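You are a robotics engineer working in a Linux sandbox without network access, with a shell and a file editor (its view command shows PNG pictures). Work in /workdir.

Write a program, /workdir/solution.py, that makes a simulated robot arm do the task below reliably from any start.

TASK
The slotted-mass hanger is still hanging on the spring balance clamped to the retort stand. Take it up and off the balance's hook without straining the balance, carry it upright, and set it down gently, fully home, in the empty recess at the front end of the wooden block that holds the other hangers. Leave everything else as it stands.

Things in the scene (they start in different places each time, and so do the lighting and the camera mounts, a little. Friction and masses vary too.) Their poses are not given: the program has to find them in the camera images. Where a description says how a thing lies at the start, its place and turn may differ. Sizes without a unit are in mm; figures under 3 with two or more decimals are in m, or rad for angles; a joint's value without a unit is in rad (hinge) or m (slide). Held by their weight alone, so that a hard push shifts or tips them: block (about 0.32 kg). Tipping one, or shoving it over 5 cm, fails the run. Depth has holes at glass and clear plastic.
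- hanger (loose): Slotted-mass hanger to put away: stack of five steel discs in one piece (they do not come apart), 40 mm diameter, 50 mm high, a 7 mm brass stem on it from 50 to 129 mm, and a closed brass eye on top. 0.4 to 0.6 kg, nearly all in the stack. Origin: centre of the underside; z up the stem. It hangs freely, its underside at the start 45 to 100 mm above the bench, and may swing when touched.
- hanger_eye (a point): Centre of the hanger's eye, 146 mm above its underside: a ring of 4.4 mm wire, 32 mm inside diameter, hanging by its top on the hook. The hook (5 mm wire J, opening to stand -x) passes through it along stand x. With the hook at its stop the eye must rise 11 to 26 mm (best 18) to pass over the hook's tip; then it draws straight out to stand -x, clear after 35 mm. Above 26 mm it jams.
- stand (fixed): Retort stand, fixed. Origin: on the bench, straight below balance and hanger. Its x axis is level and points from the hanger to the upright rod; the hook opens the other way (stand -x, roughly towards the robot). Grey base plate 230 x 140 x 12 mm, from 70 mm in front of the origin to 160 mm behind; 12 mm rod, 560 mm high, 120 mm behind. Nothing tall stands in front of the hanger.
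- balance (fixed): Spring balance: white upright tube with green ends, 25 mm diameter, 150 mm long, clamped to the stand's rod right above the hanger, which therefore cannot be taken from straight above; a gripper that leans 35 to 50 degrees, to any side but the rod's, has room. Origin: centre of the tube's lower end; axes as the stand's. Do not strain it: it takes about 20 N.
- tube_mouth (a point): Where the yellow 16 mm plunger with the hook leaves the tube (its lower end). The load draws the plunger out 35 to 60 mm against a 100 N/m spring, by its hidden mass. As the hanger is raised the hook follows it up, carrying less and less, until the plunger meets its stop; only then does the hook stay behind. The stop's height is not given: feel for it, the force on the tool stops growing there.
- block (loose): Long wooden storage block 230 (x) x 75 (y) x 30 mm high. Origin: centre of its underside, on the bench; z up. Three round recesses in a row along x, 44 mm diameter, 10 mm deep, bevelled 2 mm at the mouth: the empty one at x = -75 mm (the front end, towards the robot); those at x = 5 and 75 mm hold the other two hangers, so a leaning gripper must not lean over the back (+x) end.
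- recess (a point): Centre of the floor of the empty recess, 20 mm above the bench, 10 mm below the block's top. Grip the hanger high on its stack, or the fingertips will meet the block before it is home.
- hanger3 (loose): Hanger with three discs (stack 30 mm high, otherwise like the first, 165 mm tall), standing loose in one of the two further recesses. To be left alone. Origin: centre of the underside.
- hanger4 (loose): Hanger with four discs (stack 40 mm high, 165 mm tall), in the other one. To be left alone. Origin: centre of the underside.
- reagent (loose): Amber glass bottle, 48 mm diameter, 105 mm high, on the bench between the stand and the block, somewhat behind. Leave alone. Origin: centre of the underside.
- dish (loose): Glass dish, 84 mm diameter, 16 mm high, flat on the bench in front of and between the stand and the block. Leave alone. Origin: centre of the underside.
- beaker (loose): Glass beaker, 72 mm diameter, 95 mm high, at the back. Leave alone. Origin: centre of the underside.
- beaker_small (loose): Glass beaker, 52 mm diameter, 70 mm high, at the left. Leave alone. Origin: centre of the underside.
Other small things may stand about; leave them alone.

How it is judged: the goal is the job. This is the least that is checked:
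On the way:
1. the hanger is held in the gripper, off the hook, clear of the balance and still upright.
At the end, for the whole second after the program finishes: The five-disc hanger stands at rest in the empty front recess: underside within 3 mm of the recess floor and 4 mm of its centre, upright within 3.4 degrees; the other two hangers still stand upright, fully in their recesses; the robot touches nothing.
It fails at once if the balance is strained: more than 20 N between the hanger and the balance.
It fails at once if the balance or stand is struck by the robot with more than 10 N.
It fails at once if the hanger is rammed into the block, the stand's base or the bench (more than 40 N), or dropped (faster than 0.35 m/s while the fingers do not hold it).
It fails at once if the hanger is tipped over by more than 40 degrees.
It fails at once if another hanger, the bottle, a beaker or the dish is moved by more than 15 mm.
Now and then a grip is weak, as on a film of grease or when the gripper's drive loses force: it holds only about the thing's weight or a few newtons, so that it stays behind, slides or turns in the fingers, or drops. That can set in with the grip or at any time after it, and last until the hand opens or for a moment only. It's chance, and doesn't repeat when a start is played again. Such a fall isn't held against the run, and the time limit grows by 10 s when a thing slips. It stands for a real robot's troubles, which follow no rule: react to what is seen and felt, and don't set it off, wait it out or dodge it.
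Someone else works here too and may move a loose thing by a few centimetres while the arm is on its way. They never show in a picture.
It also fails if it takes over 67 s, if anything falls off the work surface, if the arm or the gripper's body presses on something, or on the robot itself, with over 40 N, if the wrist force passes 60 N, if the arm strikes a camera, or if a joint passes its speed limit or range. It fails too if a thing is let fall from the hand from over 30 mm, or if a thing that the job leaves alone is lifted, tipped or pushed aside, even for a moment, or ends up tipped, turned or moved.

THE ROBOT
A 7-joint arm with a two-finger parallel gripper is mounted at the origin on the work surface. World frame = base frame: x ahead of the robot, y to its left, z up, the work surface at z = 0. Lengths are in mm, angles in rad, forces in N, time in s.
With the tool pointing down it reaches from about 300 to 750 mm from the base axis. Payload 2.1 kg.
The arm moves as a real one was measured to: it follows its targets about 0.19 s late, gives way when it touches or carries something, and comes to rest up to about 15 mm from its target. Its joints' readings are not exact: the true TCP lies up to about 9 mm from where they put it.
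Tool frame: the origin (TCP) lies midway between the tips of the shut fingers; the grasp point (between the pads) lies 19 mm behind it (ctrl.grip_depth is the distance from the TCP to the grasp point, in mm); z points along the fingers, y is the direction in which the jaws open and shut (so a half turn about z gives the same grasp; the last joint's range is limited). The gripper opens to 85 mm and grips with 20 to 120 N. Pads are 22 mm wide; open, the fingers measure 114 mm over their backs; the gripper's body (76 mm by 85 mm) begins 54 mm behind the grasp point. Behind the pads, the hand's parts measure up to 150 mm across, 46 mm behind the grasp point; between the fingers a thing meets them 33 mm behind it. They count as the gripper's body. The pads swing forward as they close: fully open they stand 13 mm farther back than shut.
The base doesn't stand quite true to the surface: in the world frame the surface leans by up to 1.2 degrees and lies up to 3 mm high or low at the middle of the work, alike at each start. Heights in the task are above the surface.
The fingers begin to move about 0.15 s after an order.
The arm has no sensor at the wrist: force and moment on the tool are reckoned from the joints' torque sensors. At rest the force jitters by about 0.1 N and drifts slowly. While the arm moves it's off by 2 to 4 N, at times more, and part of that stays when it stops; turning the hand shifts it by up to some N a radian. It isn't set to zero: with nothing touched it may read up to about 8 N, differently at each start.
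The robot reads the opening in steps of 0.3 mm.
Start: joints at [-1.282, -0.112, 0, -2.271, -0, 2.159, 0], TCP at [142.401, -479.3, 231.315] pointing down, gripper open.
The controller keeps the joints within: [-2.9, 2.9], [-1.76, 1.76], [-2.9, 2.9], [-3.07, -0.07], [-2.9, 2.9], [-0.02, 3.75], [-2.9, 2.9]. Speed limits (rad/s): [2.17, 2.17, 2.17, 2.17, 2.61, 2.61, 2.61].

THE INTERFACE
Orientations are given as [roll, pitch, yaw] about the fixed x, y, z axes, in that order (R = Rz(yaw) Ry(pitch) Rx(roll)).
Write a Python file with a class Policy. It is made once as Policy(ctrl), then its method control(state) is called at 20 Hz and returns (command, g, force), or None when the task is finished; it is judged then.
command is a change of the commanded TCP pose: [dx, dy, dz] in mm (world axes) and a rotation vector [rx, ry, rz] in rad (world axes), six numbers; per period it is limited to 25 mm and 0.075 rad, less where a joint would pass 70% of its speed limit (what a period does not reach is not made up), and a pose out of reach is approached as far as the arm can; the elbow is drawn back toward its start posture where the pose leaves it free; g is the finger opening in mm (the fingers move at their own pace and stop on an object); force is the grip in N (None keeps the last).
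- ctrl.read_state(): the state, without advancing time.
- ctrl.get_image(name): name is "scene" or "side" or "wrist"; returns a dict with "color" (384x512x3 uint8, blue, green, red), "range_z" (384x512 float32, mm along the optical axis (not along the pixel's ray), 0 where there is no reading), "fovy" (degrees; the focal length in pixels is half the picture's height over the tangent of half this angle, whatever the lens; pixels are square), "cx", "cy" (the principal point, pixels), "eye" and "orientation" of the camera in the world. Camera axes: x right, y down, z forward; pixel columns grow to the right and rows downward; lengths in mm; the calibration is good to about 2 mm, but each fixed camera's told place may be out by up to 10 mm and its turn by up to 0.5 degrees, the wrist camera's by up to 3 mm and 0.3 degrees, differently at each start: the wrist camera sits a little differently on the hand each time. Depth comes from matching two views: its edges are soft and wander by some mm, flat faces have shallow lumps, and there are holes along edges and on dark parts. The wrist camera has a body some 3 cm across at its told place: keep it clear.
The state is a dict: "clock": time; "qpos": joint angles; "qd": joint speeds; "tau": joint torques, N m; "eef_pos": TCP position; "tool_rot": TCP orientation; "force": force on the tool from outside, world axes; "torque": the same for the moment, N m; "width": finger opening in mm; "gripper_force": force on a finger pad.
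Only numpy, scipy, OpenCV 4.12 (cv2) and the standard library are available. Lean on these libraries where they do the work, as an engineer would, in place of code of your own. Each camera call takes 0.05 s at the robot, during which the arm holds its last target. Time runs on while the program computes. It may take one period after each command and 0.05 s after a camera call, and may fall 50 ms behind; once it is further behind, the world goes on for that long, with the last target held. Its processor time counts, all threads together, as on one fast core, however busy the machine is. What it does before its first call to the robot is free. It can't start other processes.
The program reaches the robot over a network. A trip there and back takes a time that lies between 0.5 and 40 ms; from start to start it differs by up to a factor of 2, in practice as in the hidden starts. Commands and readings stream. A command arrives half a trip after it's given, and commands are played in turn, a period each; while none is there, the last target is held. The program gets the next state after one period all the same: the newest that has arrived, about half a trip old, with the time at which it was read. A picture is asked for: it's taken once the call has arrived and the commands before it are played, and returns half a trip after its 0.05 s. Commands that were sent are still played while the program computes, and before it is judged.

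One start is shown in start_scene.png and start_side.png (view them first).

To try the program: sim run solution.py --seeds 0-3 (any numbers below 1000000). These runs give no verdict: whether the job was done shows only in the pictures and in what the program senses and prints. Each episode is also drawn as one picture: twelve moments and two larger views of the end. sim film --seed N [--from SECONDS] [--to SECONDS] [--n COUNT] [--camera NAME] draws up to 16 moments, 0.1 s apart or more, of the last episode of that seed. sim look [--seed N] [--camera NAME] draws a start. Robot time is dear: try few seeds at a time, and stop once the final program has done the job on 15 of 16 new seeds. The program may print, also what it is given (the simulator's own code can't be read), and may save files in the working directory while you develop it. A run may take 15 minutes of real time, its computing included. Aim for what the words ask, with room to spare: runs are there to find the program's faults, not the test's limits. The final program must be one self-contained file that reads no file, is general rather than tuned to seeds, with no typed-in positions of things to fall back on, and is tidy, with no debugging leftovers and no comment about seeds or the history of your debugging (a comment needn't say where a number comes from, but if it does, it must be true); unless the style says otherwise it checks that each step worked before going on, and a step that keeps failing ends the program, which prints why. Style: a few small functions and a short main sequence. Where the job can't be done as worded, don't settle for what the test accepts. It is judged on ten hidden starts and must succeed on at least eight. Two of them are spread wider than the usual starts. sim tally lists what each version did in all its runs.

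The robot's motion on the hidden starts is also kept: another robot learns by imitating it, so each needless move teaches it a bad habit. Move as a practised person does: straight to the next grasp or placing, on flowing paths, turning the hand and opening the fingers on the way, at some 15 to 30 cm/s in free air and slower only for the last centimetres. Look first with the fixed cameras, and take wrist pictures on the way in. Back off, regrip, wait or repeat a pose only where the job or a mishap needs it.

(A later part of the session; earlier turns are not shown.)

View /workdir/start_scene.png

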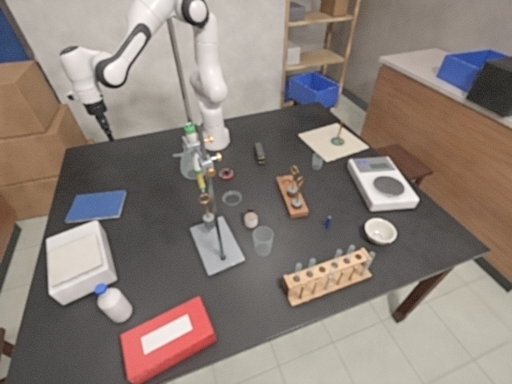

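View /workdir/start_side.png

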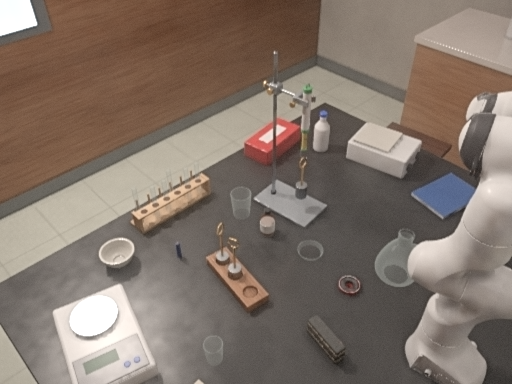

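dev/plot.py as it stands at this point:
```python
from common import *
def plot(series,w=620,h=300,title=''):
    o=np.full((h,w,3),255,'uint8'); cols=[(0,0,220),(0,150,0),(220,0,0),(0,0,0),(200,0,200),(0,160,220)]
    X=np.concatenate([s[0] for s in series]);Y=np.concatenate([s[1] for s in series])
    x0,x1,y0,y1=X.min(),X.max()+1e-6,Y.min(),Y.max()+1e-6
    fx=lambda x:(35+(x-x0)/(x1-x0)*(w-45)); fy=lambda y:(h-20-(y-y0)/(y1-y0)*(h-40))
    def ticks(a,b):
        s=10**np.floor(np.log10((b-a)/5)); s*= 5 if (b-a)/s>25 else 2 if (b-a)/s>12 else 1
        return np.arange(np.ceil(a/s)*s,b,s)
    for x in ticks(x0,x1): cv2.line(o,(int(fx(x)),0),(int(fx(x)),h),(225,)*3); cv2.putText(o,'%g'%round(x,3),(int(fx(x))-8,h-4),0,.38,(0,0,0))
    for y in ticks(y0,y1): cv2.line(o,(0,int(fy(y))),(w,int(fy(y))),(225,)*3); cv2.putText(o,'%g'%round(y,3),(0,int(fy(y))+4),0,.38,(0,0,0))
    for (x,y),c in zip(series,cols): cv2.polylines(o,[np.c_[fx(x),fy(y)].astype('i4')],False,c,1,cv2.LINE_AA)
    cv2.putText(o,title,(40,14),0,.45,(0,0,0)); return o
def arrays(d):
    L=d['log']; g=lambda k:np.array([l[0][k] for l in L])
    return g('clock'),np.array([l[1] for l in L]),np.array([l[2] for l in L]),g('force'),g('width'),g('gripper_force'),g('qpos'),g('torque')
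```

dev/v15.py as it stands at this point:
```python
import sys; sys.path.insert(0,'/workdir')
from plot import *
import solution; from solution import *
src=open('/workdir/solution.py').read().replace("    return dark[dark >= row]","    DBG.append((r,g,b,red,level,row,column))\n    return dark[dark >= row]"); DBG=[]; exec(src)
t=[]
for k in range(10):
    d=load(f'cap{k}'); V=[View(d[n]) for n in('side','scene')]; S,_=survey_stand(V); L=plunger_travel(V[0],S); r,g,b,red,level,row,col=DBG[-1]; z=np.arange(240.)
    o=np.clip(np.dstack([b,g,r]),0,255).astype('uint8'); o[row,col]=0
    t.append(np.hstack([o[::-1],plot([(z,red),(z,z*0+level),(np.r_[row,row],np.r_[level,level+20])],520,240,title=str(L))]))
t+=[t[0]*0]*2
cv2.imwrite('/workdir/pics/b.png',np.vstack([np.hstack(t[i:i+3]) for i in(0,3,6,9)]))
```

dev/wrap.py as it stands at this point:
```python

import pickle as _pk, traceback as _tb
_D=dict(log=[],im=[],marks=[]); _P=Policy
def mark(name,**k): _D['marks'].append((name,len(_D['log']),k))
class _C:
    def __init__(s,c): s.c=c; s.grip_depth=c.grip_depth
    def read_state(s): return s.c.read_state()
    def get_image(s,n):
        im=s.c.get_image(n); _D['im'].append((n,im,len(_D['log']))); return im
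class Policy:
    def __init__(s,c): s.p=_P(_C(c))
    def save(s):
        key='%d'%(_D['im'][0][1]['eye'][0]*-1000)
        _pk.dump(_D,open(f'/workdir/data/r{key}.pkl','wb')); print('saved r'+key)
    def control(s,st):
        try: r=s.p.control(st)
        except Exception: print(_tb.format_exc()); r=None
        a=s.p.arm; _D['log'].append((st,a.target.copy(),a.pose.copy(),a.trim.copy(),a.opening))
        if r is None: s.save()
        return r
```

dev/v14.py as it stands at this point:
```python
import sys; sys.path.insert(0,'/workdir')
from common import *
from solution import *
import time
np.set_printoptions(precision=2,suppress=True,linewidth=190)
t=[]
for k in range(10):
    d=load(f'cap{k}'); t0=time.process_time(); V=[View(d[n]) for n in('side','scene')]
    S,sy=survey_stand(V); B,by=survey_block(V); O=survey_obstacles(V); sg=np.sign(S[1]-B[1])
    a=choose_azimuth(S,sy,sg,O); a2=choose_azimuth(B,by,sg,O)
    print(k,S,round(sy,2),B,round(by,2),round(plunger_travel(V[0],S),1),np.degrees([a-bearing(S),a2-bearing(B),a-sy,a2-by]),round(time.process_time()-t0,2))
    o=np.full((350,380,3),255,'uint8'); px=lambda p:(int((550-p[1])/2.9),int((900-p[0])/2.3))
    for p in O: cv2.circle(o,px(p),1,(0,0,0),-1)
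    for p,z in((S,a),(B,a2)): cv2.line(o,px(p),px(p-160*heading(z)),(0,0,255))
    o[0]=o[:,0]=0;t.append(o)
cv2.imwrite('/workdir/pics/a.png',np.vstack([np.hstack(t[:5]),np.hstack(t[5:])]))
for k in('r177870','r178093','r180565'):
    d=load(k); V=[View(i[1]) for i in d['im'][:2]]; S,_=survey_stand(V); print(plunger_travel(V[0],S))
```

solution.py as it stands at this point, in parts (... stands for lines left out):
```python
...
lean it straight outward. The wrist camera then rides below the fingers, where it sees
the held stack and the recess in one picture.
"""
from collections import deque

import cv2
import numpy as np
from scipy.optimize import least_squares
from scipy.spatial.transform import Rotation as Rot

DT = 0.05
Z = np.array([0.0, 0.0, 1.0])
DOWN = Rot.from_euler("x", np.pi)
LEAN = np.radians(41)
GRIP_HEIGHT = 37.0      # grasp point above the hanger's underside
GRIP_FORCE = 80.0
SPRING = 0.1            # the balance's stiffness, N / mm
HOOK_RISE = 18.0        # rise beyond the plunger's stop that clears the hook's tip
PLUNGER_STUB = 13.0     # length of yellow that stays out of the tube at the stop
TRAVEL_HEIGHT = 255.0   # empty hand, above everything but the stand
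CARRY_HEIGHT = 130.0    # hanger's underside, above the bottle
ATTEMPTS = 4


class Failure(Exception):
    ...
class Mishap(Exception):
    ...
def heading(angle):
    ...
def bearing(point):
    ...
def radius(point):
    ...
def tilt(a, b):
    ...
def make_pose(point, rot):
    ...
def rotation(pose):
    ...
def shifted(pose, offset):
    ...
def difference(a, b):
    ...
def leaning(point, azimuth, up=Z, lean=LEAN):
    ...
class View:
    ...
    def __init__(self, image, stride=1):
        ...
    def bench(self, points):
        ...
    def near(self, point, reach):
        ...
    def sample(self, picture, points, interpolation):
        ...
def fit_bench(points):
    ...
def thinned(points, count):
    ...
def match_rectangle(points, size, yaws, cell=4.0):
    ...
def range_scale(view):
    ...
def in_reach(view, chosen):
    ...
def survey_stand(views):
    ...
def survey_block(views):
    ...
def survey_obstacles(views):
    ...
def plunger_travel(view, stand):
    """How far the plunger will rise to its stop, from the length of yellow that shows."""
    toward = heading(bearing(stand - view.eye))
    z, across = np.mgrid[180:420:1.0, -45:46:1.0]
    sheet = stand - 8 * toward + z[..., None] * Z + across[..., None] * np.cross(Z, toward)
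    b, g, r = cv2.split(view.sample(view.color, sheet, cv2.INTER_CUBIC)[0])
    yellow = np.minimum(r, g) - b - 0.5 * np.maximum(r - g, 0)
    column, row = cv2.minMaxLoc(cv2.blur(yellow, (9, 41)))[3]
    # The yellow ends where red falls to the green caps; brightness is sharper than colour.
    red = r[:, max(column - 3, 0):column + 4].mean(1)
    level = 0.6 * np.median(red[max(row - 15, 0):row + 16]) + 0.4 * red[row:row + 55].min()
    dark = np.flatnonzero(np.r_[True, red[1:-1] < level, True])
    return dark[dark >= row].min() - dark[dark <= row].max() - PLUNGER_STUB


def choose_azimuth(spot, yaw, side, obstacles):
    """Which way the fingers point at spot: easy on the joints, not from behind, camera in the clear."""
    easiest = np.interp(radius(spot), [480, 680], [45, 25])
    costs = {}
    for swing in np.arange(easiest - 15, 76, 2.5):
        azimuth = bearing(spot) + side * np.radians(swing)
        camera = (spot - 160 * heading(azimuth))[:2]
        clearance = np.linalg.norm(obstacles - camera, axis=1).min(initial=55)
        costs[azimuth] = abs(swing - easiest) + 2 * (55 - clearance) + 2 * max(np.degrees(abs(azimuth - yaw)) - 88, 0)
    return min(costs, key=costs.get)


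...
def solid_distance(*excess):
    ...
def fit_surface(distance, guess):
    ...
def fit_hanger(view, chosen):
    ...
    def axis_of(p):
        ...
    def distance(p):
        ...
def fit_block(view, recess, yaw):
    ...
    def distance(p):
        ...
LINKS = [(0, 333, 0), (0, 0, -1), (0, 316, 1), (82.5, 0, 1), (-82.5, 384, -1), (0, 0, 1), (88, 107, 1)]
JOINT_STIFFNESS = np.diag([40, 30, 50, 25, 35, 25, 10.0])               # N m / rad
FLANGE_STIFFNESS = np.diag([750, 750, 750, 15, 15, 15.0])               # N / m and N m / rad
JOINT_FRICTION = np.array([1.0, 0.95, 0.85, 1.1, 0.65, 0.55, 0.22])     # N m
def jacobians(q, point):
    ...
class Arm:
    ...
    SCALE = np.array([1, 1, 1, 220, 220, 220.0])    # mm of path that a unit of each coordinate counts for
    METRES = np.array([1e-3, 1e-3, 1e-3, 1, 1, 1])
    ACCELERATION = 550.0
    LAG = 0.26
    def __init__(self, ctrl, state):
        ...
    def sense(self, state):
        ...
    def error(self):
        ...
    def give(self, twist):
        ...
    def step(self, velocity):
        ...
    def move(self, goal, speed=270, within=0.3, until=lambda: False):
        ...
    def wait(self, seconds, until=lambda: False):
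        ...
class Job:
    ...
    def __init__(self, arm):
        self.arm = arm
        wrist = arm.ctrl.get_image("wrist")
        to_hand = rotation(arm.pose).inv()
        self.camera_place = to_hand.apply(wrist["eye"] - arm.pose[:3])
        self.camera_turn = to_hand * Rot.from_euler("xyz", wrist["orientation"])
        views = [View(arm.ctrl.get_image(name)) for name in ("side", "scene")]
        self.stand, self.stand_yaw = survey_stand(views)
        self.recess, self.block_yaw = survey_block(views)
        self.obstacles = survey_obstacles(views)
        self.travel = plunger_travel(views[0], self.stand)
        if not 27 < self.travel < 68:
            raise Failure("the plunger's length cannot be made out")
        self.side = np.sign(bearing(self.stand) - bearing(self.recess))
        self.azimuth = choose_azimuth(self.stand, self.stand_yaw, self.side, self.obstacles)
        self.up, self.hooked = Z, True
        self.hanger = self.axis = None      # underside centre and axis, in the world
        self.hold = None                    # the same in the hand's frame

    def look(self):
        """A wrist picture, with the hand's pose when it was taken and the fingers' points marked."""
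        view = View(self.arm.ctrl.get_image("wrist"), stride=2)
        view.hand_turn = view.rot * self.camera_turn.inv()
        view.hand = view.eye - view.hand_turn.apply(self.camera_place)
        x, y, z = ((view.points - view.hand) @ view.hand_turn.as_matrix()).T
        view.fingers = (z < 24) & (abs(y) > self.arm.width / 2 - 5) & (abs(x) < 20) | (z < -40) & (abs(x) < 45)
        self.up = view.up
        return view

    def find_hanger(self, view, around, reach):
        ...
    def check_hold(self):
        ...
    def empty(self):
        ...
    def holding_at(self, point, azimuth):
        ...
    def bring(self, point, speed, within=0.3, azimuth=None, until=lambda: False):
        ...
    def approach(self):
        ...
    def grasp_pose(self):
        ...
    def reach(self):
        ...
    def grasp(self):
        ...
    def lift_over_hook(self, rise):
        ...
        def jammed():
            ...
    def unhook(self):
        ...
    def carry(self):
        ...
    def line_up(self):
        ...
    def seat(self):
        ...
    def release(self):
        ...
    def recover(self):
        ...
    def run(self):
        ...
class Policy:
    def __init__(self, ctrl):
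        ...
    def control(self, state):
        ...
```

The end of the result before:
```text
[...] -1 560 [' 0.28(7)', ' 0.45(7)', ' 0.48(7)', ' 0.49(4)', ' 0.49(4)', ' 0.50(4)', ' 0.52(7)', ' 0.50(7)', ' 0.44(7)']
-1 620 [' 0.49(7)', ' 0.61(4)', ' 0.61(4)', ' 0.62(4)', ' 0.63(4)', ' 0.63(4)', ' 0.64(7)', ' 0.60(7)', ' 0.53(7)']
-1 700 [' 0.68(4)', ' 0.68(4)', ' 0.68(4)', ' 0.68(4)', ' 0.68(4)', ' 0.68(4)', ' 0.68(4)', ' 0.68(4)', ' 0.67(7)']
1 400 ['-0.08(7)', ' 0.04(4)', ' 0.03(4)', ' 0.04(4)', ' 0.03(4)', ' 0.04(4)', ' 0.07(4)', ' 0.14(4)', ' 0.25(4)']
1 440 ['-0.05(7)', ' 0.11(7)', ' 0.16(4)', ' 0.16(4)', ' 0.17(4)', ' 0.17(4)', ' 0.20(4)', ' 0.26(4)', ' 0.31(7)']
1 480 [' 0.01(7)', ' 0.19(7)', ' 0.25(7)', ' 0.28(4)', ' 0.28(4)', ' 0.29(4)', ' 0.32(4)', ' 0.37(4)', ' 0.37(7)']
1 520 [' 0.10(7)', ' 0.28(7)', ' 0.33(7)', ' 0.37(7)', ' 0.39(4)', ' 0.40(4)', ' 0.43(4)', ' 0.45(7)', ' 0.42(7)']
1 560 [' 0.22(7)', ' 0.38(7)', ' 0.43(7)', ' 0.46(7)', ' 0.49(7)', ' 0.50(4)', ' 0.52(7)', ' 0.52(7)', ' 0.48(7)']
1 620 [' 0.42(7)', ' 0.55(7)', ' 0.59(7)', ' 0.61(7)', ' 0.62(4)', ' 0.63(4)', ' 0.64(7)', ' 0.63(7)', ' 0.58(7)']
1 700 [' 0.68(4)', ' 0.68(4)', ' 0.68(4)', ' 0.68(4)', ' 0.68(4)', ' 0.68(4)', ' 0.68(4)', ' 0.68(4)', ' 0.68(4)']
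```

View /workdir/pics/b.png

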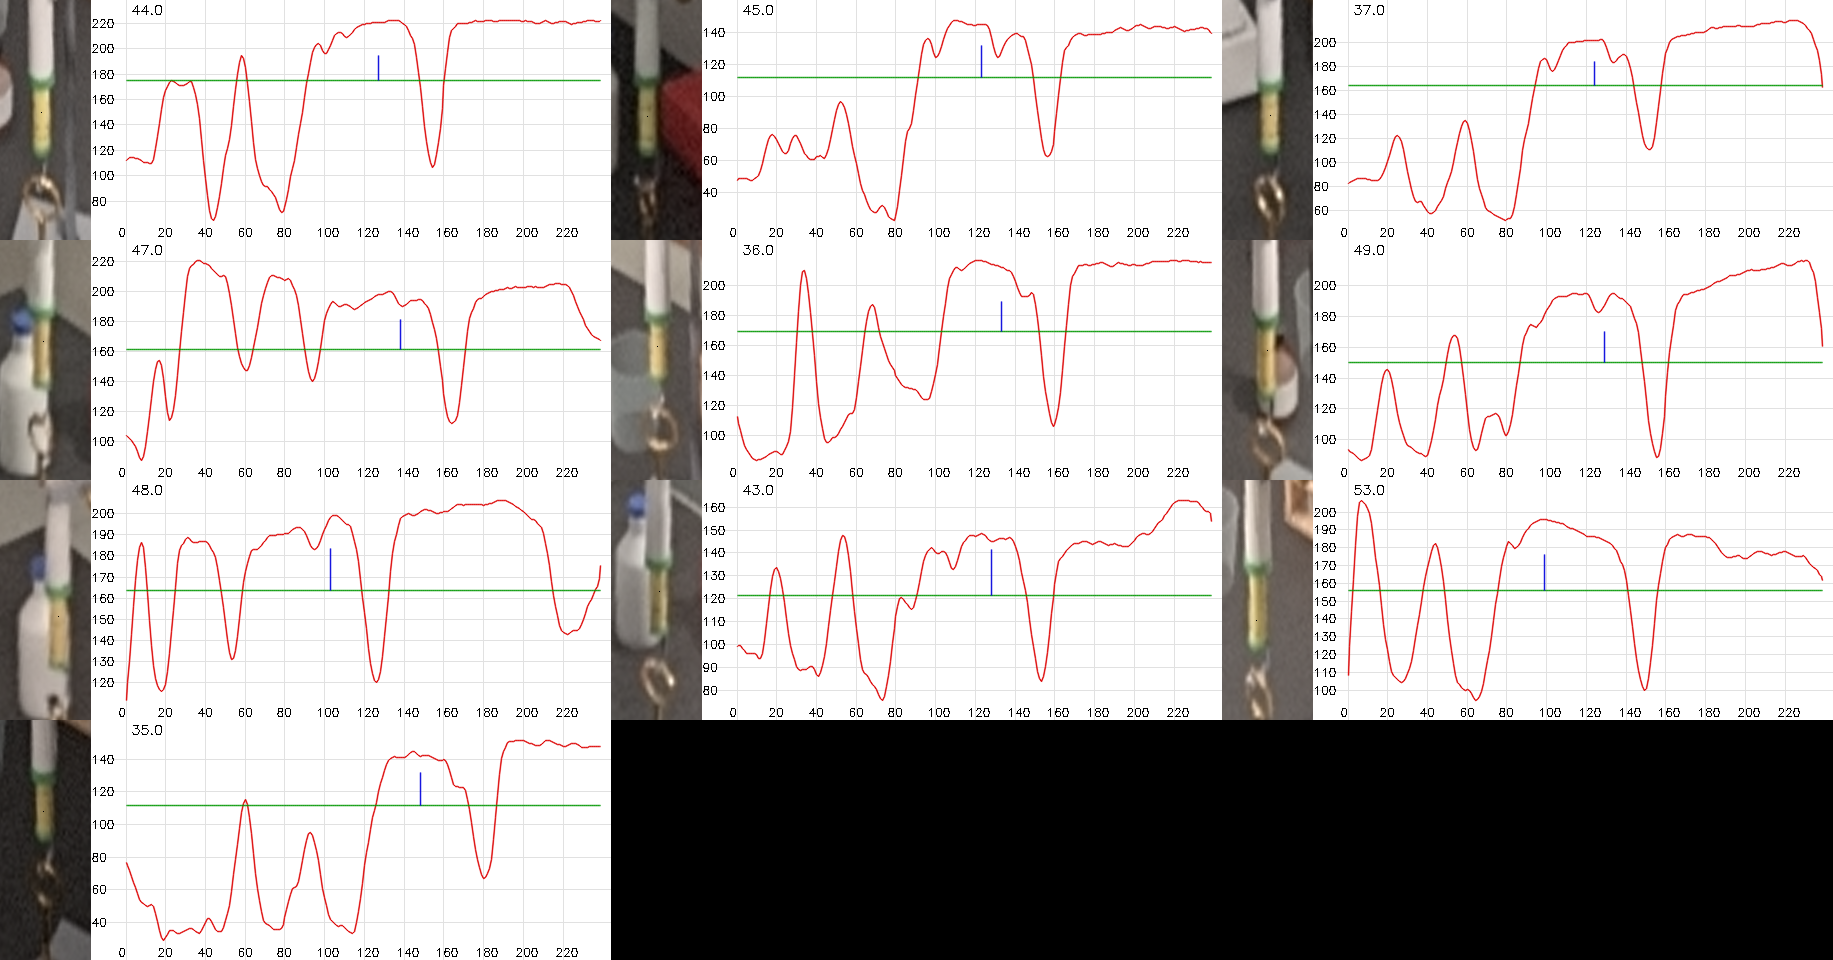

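```bash
cd /workdir; export OMP_NUM_THREADS=1 OPENBLAS_NUM_THREADS=1; python3 - <<'E'
s=open('solution.py').read()
a=s.index("    # The yellow ends where"); b=s.index("def choose_azimuth")
s=s[:a]+'''    red, yellow = (channel[:, max(column - 3, 0):column + 4].mean(1) for channel in (r, yellow))
    # Red dips at the tube's green mouth; both red and yellow rise at the plunger's lower end.
    mouth = row + np.argmin(gaussian_filter1d(red, 3)[row:row + 60])
    edge = np.maximum(gaussian_filter1d(red, 2, order=1), 0) * gaussian_filter1d(yellow, 4, order=1)
    lowest = max(mouth - 95, 0)
    return mouth - lowest - np.argmax(edge[lowest:mouth - 35]) - PLUNGER_STUB


'''+s[b:]
s=s.replace("PLUNGER_STUB = 13.0     # length of yellow that stays out of the tube at the stop","PLUNGER_STUB = 17.0     # from the green mouth's middle to the yellow's end, at the stop")
s=s.replace("from scipy.optimize","from scipy.ndimage import gaussian_filter1d\nfrom scipy.optimize")
s=s.replace("[480, 680], [45, 25]","[420, 680], [50, 27]").replace("np.arange(easiest - 15, 76, 2.5)","np.arange(easiest - 12.5, 76, 2.5)")
open('solution.py','w').write(s)
E
cat > dev/v15.py <<'E'
import sys; sys.path.insert(0,'/workdir')
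from plot import *
src=open('/workdir/solution.py').read().replace("    return mouth - lowest","    DBG.append((r,g,b,red,yellow,edge,mouth))\n    return mouth - lowest"); DBG=[]; exec(src)
t=[]
for k in sys.argv[1:]:
    d=load(k); V=[View(d[n]) for n in('side','scene')] if 'side' in d else [View([i[1] for i in d['im'] if i[0]==n][0]) for n in('side','scene')]
    S,_=survey_stand(V); L=plunger_travel(V[0],S); r,g,b,red,ye,edge,m=DBG[-1]; z=np.arange(240.)
    o=np.clip(np.dstack([b,g,r]),0,255).astype('uint8'); o[m,::3]=0; o[int(m-L-PLUNGER_STUB),::3]=0
    t.append(np.hstack([o[::-1],plot([(z,red),(z,ye*2),(z,edge*3)],380,240,title=k+' '+str(L))]))
t+=[t[0]*0]*(-len(t)%4)
cv2.imwrite('/workdir/pics/b.png',np.vstack([np.hstack(t[i:i+4]) for i in range(0,len(t),4)]))
E
python3 dev/v15.py cap{0..9} r177870 r178093 r180565
```

View /workdir/pics/b.png

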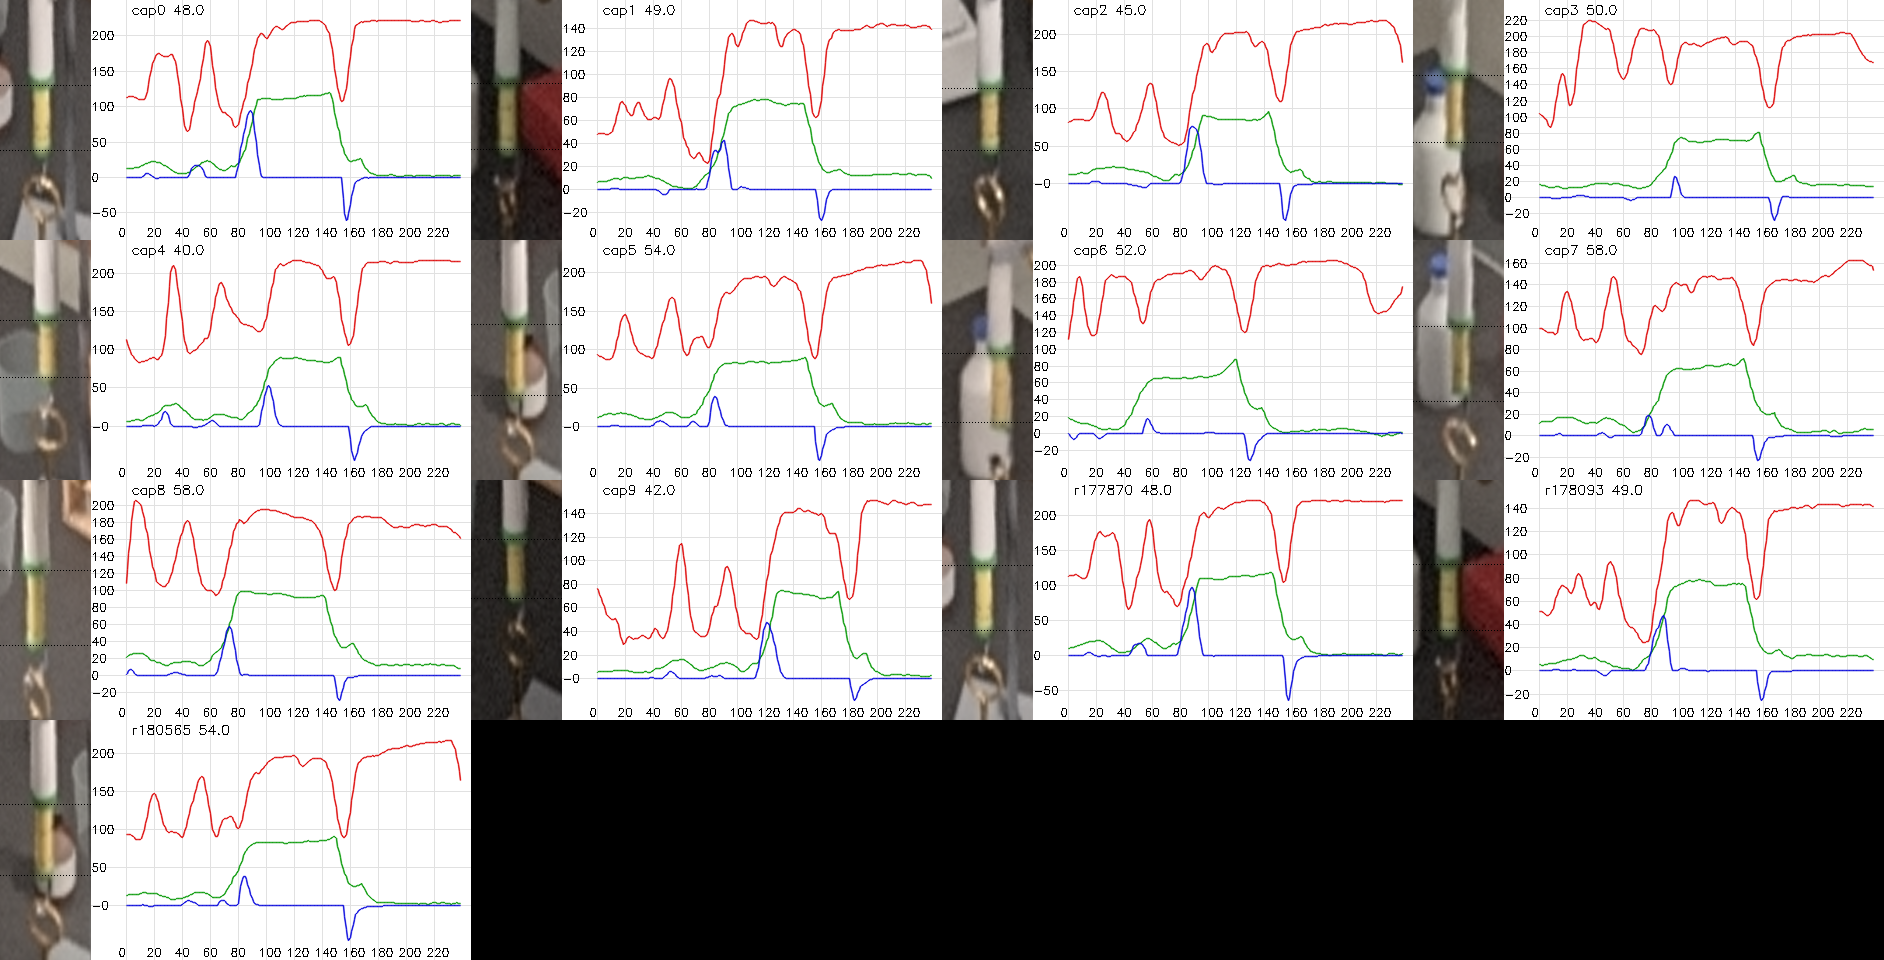

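```bash
cd /workdir; export OMP_NUM_THREADS=1 OPENBLAS_NUM_THREADS=1; python3 - <<'E'
s=open('solution.py').read()
a=s.index("    # Red dips at"); b=s.index("def choose_azimuth")
s=s[:a]+'''    # Red dips at the tube's green mouth, and steps up sharply close to where the yellow begins.
    mouth = row + np.argmin(gaussian_filter1d(red, 3)[row:row + 60])
    begins = np.flatnonzero(yellow[:row] < 0.72 * np.median(yellow[row - 15:row + 15])).max(initial=0)
    edge = gaussian_filter1d(red, 2, order=1) * np.exp(-((np.arange(len(red)) - begins) / 6) ** 2)
    return mouth - np.argmax(edge) - PLUNGER_STUB


'''+s[b:]
s=s.replace("PLUNGER_STUB = 17.0","PLUNGER_STUB = 15.5")
open('solution.py','w').write(s)
E
sed -i 's/    return mouth - lowest/    return mouth - np/g' dev/v15.py
python3 dev/v14.py | awk '{print $1, $(NF-5),$(NF-4)}' | tr '\n' ';'
cat > dev/wrap.py <<'E'

import pickle as _pk, traceback as _tb, functools as _ft
_D=dict(log=[],im=[],marks=[]); _P=Policy
def mark(name,**k): _D['marks'].append((name,len(_D['log']),k))
def _wrapgen(n):
    f=getattr(Job,n)
    def g(s,*a,**k):
        mark(n); _D['job']=s
        return (yield from f(s,*a,**k))
    setattr(Job,n,g)
for _n in 'approach reach grasp lift_over_hook unhook carry line_up seat release recover'.split(): _wrapgen(_n)
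_fh=Job.find_hanger
def _fh2(s,v,a,r):
    o=_fh(s,v,a,r); mark('hanger',ok=o,H=s.hanger,ax=s.axis,up=v.up,hand=v.hand,turn=v.hand_turn.as_matrix(),bench=v.bench(a),im=len(_D['im'])-1); return o
Job.find_hanger=_fh2
_fb=fit_block
def fit_block(v,r,y):
    o=_fb(v,r,y); mark('block',o=o,im=len(_D['im'])-1); return o
class _C:
    def __init__(s,c): s.c=c; s.grip_depth=c.grip_depth
    def read_state(s): return s.c.read_state()
    def get_image(s,n):
        im=s.c.get_image(n); _D['im'].append((n,im,len(_D['log']))); return im
class Policy:
    def __init__(s,c): s.p=_P(_C(c))
    def save(s):
        for n in('side','scene','wrist'): s.p.ctrl.get_image(n)
        j=_D.pop('job',None)
        if j: _D['j']={k:v for k,v in j.__dict__.items() if k not in('arm','camera_turn')}
        key='%d'%(_D['im'][1][1]['eye'][0]*-1000)
        _pk.dump(_D,open(f'/workdir/data/r{key}.pkl','wb')); print('saved r'+key)
    def control(s,st):
        try: r=s.p.control(st)
        except Exception: print(_tb.format_exc()); r=None
        a=s.p.arm; _D['log'].append((st,a.target.copy(),a.pose.copy(),a.trim.copy(),a.opening,a.error()))
        if r is None: s.save()
        return r
E
cat > dev/go.sh <<'E'
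cd /workdir; cat solution.py dev/wrap.py $2 > dev/run.py; sim run dev/run.py --seeds $1 | grep -v 'drawn, picture' | sed 's/(forces smoothed.*limit)//' | tee dev/last.txt
E
cat > dev/an.py <<'E'
from plot import *
import sys,re
np.set_printoptions(precision=1,suppress=True,linewidth=190)
keys=sys.argv[1:] or re.findall(r'saved (r\d+)',open('/workdir/dev/last.txt').read())
rows=[]
for k in keys:
    d=load(k); t,T,P,F,W,G,Q,M=arrays(d); j=d['j']; E=np.array([l[5] for l in d['log']])
    print('==',k,'S',j['stand'][:2],'B',j['recess'][:2],'travel',j['travel'],'margin %.2f'%np.minimum(Q-LO,HI-Q).min(),'gaps',np.diff(t)[np.diff(t)>.06].round(2).tolist())
    for n,i,a in d['marks']:
        i=min(i,len(t)-1)
        if n=='hanger': print('   %.1f hanger'%t[i],a['ok'],a['H'],'h %.1f'%(a['H'][2]-a['bench']),'tilt',np.degrees(a['ax']-a['up'])[:2],'inhand',(a['H']-a['hand'])@a['turn'])
        elif n=='block': print('   %.1f block'%t[i],a['o'] and (a['o'][0],round(np.degrees(a['o'][1]))))
        else: print('%.1f'%t[i],n)
    v=np.linalg.norm(np.gradient(P[:,:3],t,axis=0),axis=1)
    rows.append(np.hstack([plot([(t,F[:,i]) for i in range(3)]+[(t,W/10),(t,G/10)],title=k+' F w g'),plot([(t,E[:,i]) for i in range(3)],title='err'),plot([(t,v),(t,P[:,2])],title='speed,z')]))
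cv2.imwrite('/workdir/pics/a.png',np.vstack(rows[:6]))
E
sh dev/go.sh 3-6; python3 dev/an.py
```

View /workdir/pics/a.png

```text
0 48.5 [34.33;1 49.5 [-28.44;2 44.5 [-44.63;3 51.5 [-27.;4 42.5 [27.27;5 55.5 [40.97;6 54.5 [-27.;7 [-30.86 -37.4;8 59.5 [33.63;9 41.5 [34.11;seed 3: ran (15.0 s, 0.14 s of it while the program computed)
  peaks : {'wrist_N': 5.9, 'joint_speed': 0.66}
  printed:
    saved r198394
seed 4: ran (14.72 s, 0.14 s of it while the program computed)
  peaks : {'wrist_N': 5.71, 'joint_speed': 0.39}
  printed:
    saved r162550
seed 5: ran (14.85 s, 0.12 s of it while the program computed)
  peaks : {'wrist_N': 4.99, 'joint_speed': 0.67}
  printed:
    saved r197218
seed 6: ran (15.47 s, 0.12 s of it while the program computed)
  peaks : {'wrist_N': 5.3, 'joint_speed': 0.4}
  printed:
    saved r179251
4 run
== r198394 S [ 667.2 -273.6] B [392.9 281.3] travel 51.5 margin 0.27 gaps [0.39, 0.12, 0.12, 0.12, 0.12, 0.12, 0.12, 0.12, 0.12, 0.12]
0.0 approach
   2.5 hanger True [ 666.1 -274.3   71.5] h 67.3 tilt [-2.  -0.7] inhand [ 32.4 -92.5 234. ]
2.5 reach
   3.5 hanger True [ 665.5 -276.3   70.5] h 67.2 tilt [-0.7 -0.3] inhand [-11.2   7.  137.3]
3.5 grasp
   5.0 hanger True [ 666.1 -274.2   70.3] h 67.6 tilt [-0.1 -0.2] inhand [-21.7  -1.   24.2]
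5.0 unhook
5.0 lift_over_hook
   6.0 hanger True [ 667.  -275.7  123.7] h 120.3 tilt [0.1 0. ] inhand [-21.8  -1.2  24.3]
6.9 carry
9.8 seat
9.8 line_up
   9.8 hanger True [375.9 232.2 105.9] h 96.2 tilt [0.3 0.9] inhand [-21.6  -1.2  24.2]
   9.8 block (array([392.1, 281.4,  30. ]), -13)
   10.3 hanger True [371.7 280.   88.3] h 77.9 tilt [-0.1 -0. ] inhand [-21.7  -1.4  24.2]
   10.3 block (array([392.8, 281.7,  30.4]), -13)
   10.7 hanger True [392.9 279.8  62.9] h 52.7 tilt [ 0.2 -0. ] inhand [-21.5  -1.3  24.2]
   10.7 block (array([392.9, 281.3,  30.1]), -13)
   12.2 hanger True [393.1 280.4  29.7] h 19.8 tilt [-0.1  0.5] inhand [-21.5  -1.2  24.2]
12.2 release
   13.5 block (array([392.4, 282.4,  30.6]), -13)
   13.5 hanger True [392.5 281.3  30.5] h 19.9 tilt [0.  0.2] inhand [-10.5   6.6  88. ]
== r162550 S [661.8 133.7] B [ 558.5 -162.7] travel 42.5 margin 0.19 gaps [0.41, 0.13, 0.13, 0.13, 0.12, 0.12, 0.12, 0.13, 0.13, 0.13]
0.0 approach
   3.4 hanger True [677.6 128.3  81.7] h 77.0 tilt [-0.4  1. ] inhand [ 78.6 -48.1 273.9]
3.4 reach
   4.3 hanger True [678.4 129.   81.7] h 76.6 tilt [ 0. -0.] inhand [  3.4   5.3 138.1]
4.3 grasp
   5.8 hanger True [679.6 128.   81.4] h 76.2 tilt [-0.5  0.2] inhand [-21.5  -0.5  25.5]
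5.8 unhook
5.8 lift_over_hook
   6.7 hanger True [680.  129.3 124.4] h 118.9 tilt [-0.3  0.6] inhand [-21.6  -0.3  25.6]
7.6 carry
9.2 seat
9.2 line_up
   9.2 hanger True [518.4 -94.3 110.6] h 109.0 tilt [-0.7 -0.8] inhand [-21.5  -0.5  25.5]
   9.2 block (array([ 560.4, -162.3,   22.1]), -12)
   9.9 hanger True [ 539.4 -153.8   80.6] h 79.9 tilt [-0.6 -0.1] inhand [-21.6  -0.5  25.5]
   9.9 block (array([ 558.9, -162.7,   20.8]), -12)
   10.4 hanger True [ 561.1 -162.3   49.7] h 49.1 tilt [ 0.1 -0. ] inhand [-21.5  -0.5  25.6]
   10.4 block (array([ 558.5, -162.7,   20.5]), -12)
   11.8 hanger True [ 558.6 -162.3   20.3] h 20.0 tilt [ 0.1 -0.3] inhand [-21.5  -0.7  25.4]
11.8 release
   13.2 block (array([ 557.5, -162.5,   20. ]), -12)
   13.2 hanger True [ 558.  -162.6   19.7] h 19.7 tilt [-0.6 -0.1] inhand [-13.2  -9.3  88.9]
== r197218 S [ 458.5 -146.8] B [472.3 356.4] travel 45.5 margin 0.02 gaps [0.38, 0.12, 0.12, 0.12, 0.12, 0.12, 0.12, 0.12, 0.12, 0.12]
0.0 approach
   2.5 hanger True [ 461.1 -147.3   69.7] h 68.6 tilt [-1.   1.3] inhand [  -9.1 -108.   217.8]
2.5 reach
   3.5 hanger True [ 463.2 -145.7   68.8] h 68.5 tilt [0.4 0.2] inhand [-14.1 -11.1 124.2]
3.5 grasp
   5.0 hanger True [ 465.9 -144.    67.8] h 68.2 tilt [-0.9 -0.6] inhand [-27.3  -2.4  30.2]
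5.0 unhook
5.0 lift_over_hook
   6.0 hanger True [ 463.5 -143.3  113.3] h 113.1 tilt [ 0.1 -0.4] inhand [-27.2  -2.3  30.4]
6.9 carry
9.5 seat
9.5 line_up
   9.5 hanger True [448.4 312.  105.7] h 99.4 tilt [0.2 0.6] inhand [-27.2  -2.4  30.5]
   9.5 block (array([472.2, 356.4,  26.6]), -17)
   10.2 hanger True [455.8 359.5  79.2] h 72.4 tilt [-0.1  0.6] inhand [-27.1  -2.2  30.5]
   10.2 block (array([472.6, 356.7,  26.7]), -17)
   10.6 hanger True [475.  355.   60.3] h 53.9 tilt [-0.1 -0.2] inhand [-27.1  -2.4  30.5]
   10.6 block (array([472.3, 356.4,  26.4]), -17)
   12.1 hanger True [471.3 355.7  25.5] h 19.5 tilt [ 0.3 -0.2] inhand [-27.3  -2.5  30.4]
12.1 release
   13.3 block (array([472.1, 357.3,  26.4]), -17)
   13.3 hanger True [471.  355.9  26.2] h 19.8 tilt [-0.   0.3] inhand [-25.1   3.2  96.5]
== r179251 S [523.  290.7] B [ 456.6 -176. ] travel 41.5 margin 0.02 gaps [0.38, 0.12, 0.13, 0.12, 0.13, 0.12, 0.13, 0.12, 0.13, 0.12]
0.0 approach
   3.7 hanger True [523.  287.1 100. ] h 91.1 tilt [0.1 2.2] inhand [ 75.1 -44.9 253.7]
3.7 reach
   4.6 hanger True [523.9 287.8 100.4] h 90.9 tilt [-0.1  0.2] inhand [  3.4   1.  130.2]
4.6 grasp
   6.0 hanger True [526.  287.5 100.2] h 90.2 tilt [-0.8  0.3] inhand [-20.4  -1.2  26.8]
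6.0 unhook
6.0 lift_over_hook
   6.9 hanger True [524.6 289.2 142.8] h 132.7 tilt [0.  0.1] inhand [-20.4  -1.5  26.7]
7.8 carry
10.1 seat
10.1 line_up
   10.1 hanger True [ 433.3 -115.   106.7] h 103.1 tilt [-0.6 -1. ] inhand [-20.4  -1.4  26.7]
   10.1 block (array([ 458.4, -176.6,   24. ]), -6)
   10.7 hanger True [ 444.6 -168.1   83.5] h 80.6 tilt [-0.9 -0.1] inhand [-20.4  -1.4  26.8]
   10.7 block (array([ 456.9, -176. ,   23.1]), -6)
   11.1 hanger True [ 459.2 -175.7   54. ] h 51.1 tilt [ 0.3 -0.1] inhand [-20.3  -1.4  26.8]
   11.1 block (array([ 456.6, -176. ,   23. ]), -6)
   12.6 hanger True [ 456.9 -177.    23.2] h 20.3 tilt [-0.6  0.3] inhand [-20.3  -1.1  26.7]
12.6 release
   13.9 block (array([ 455.6, -175.7,   22.5]), -6)
   13.9 hanger True [ 455.5 -176.8   22.3] h 19.9 tilt [-0.2 -0.3] inhand [-9.4 -9.4 91.1]
awk: cmd. line:1: (FILENAME=- FNR=11) fatal: attempt to access field -4
```

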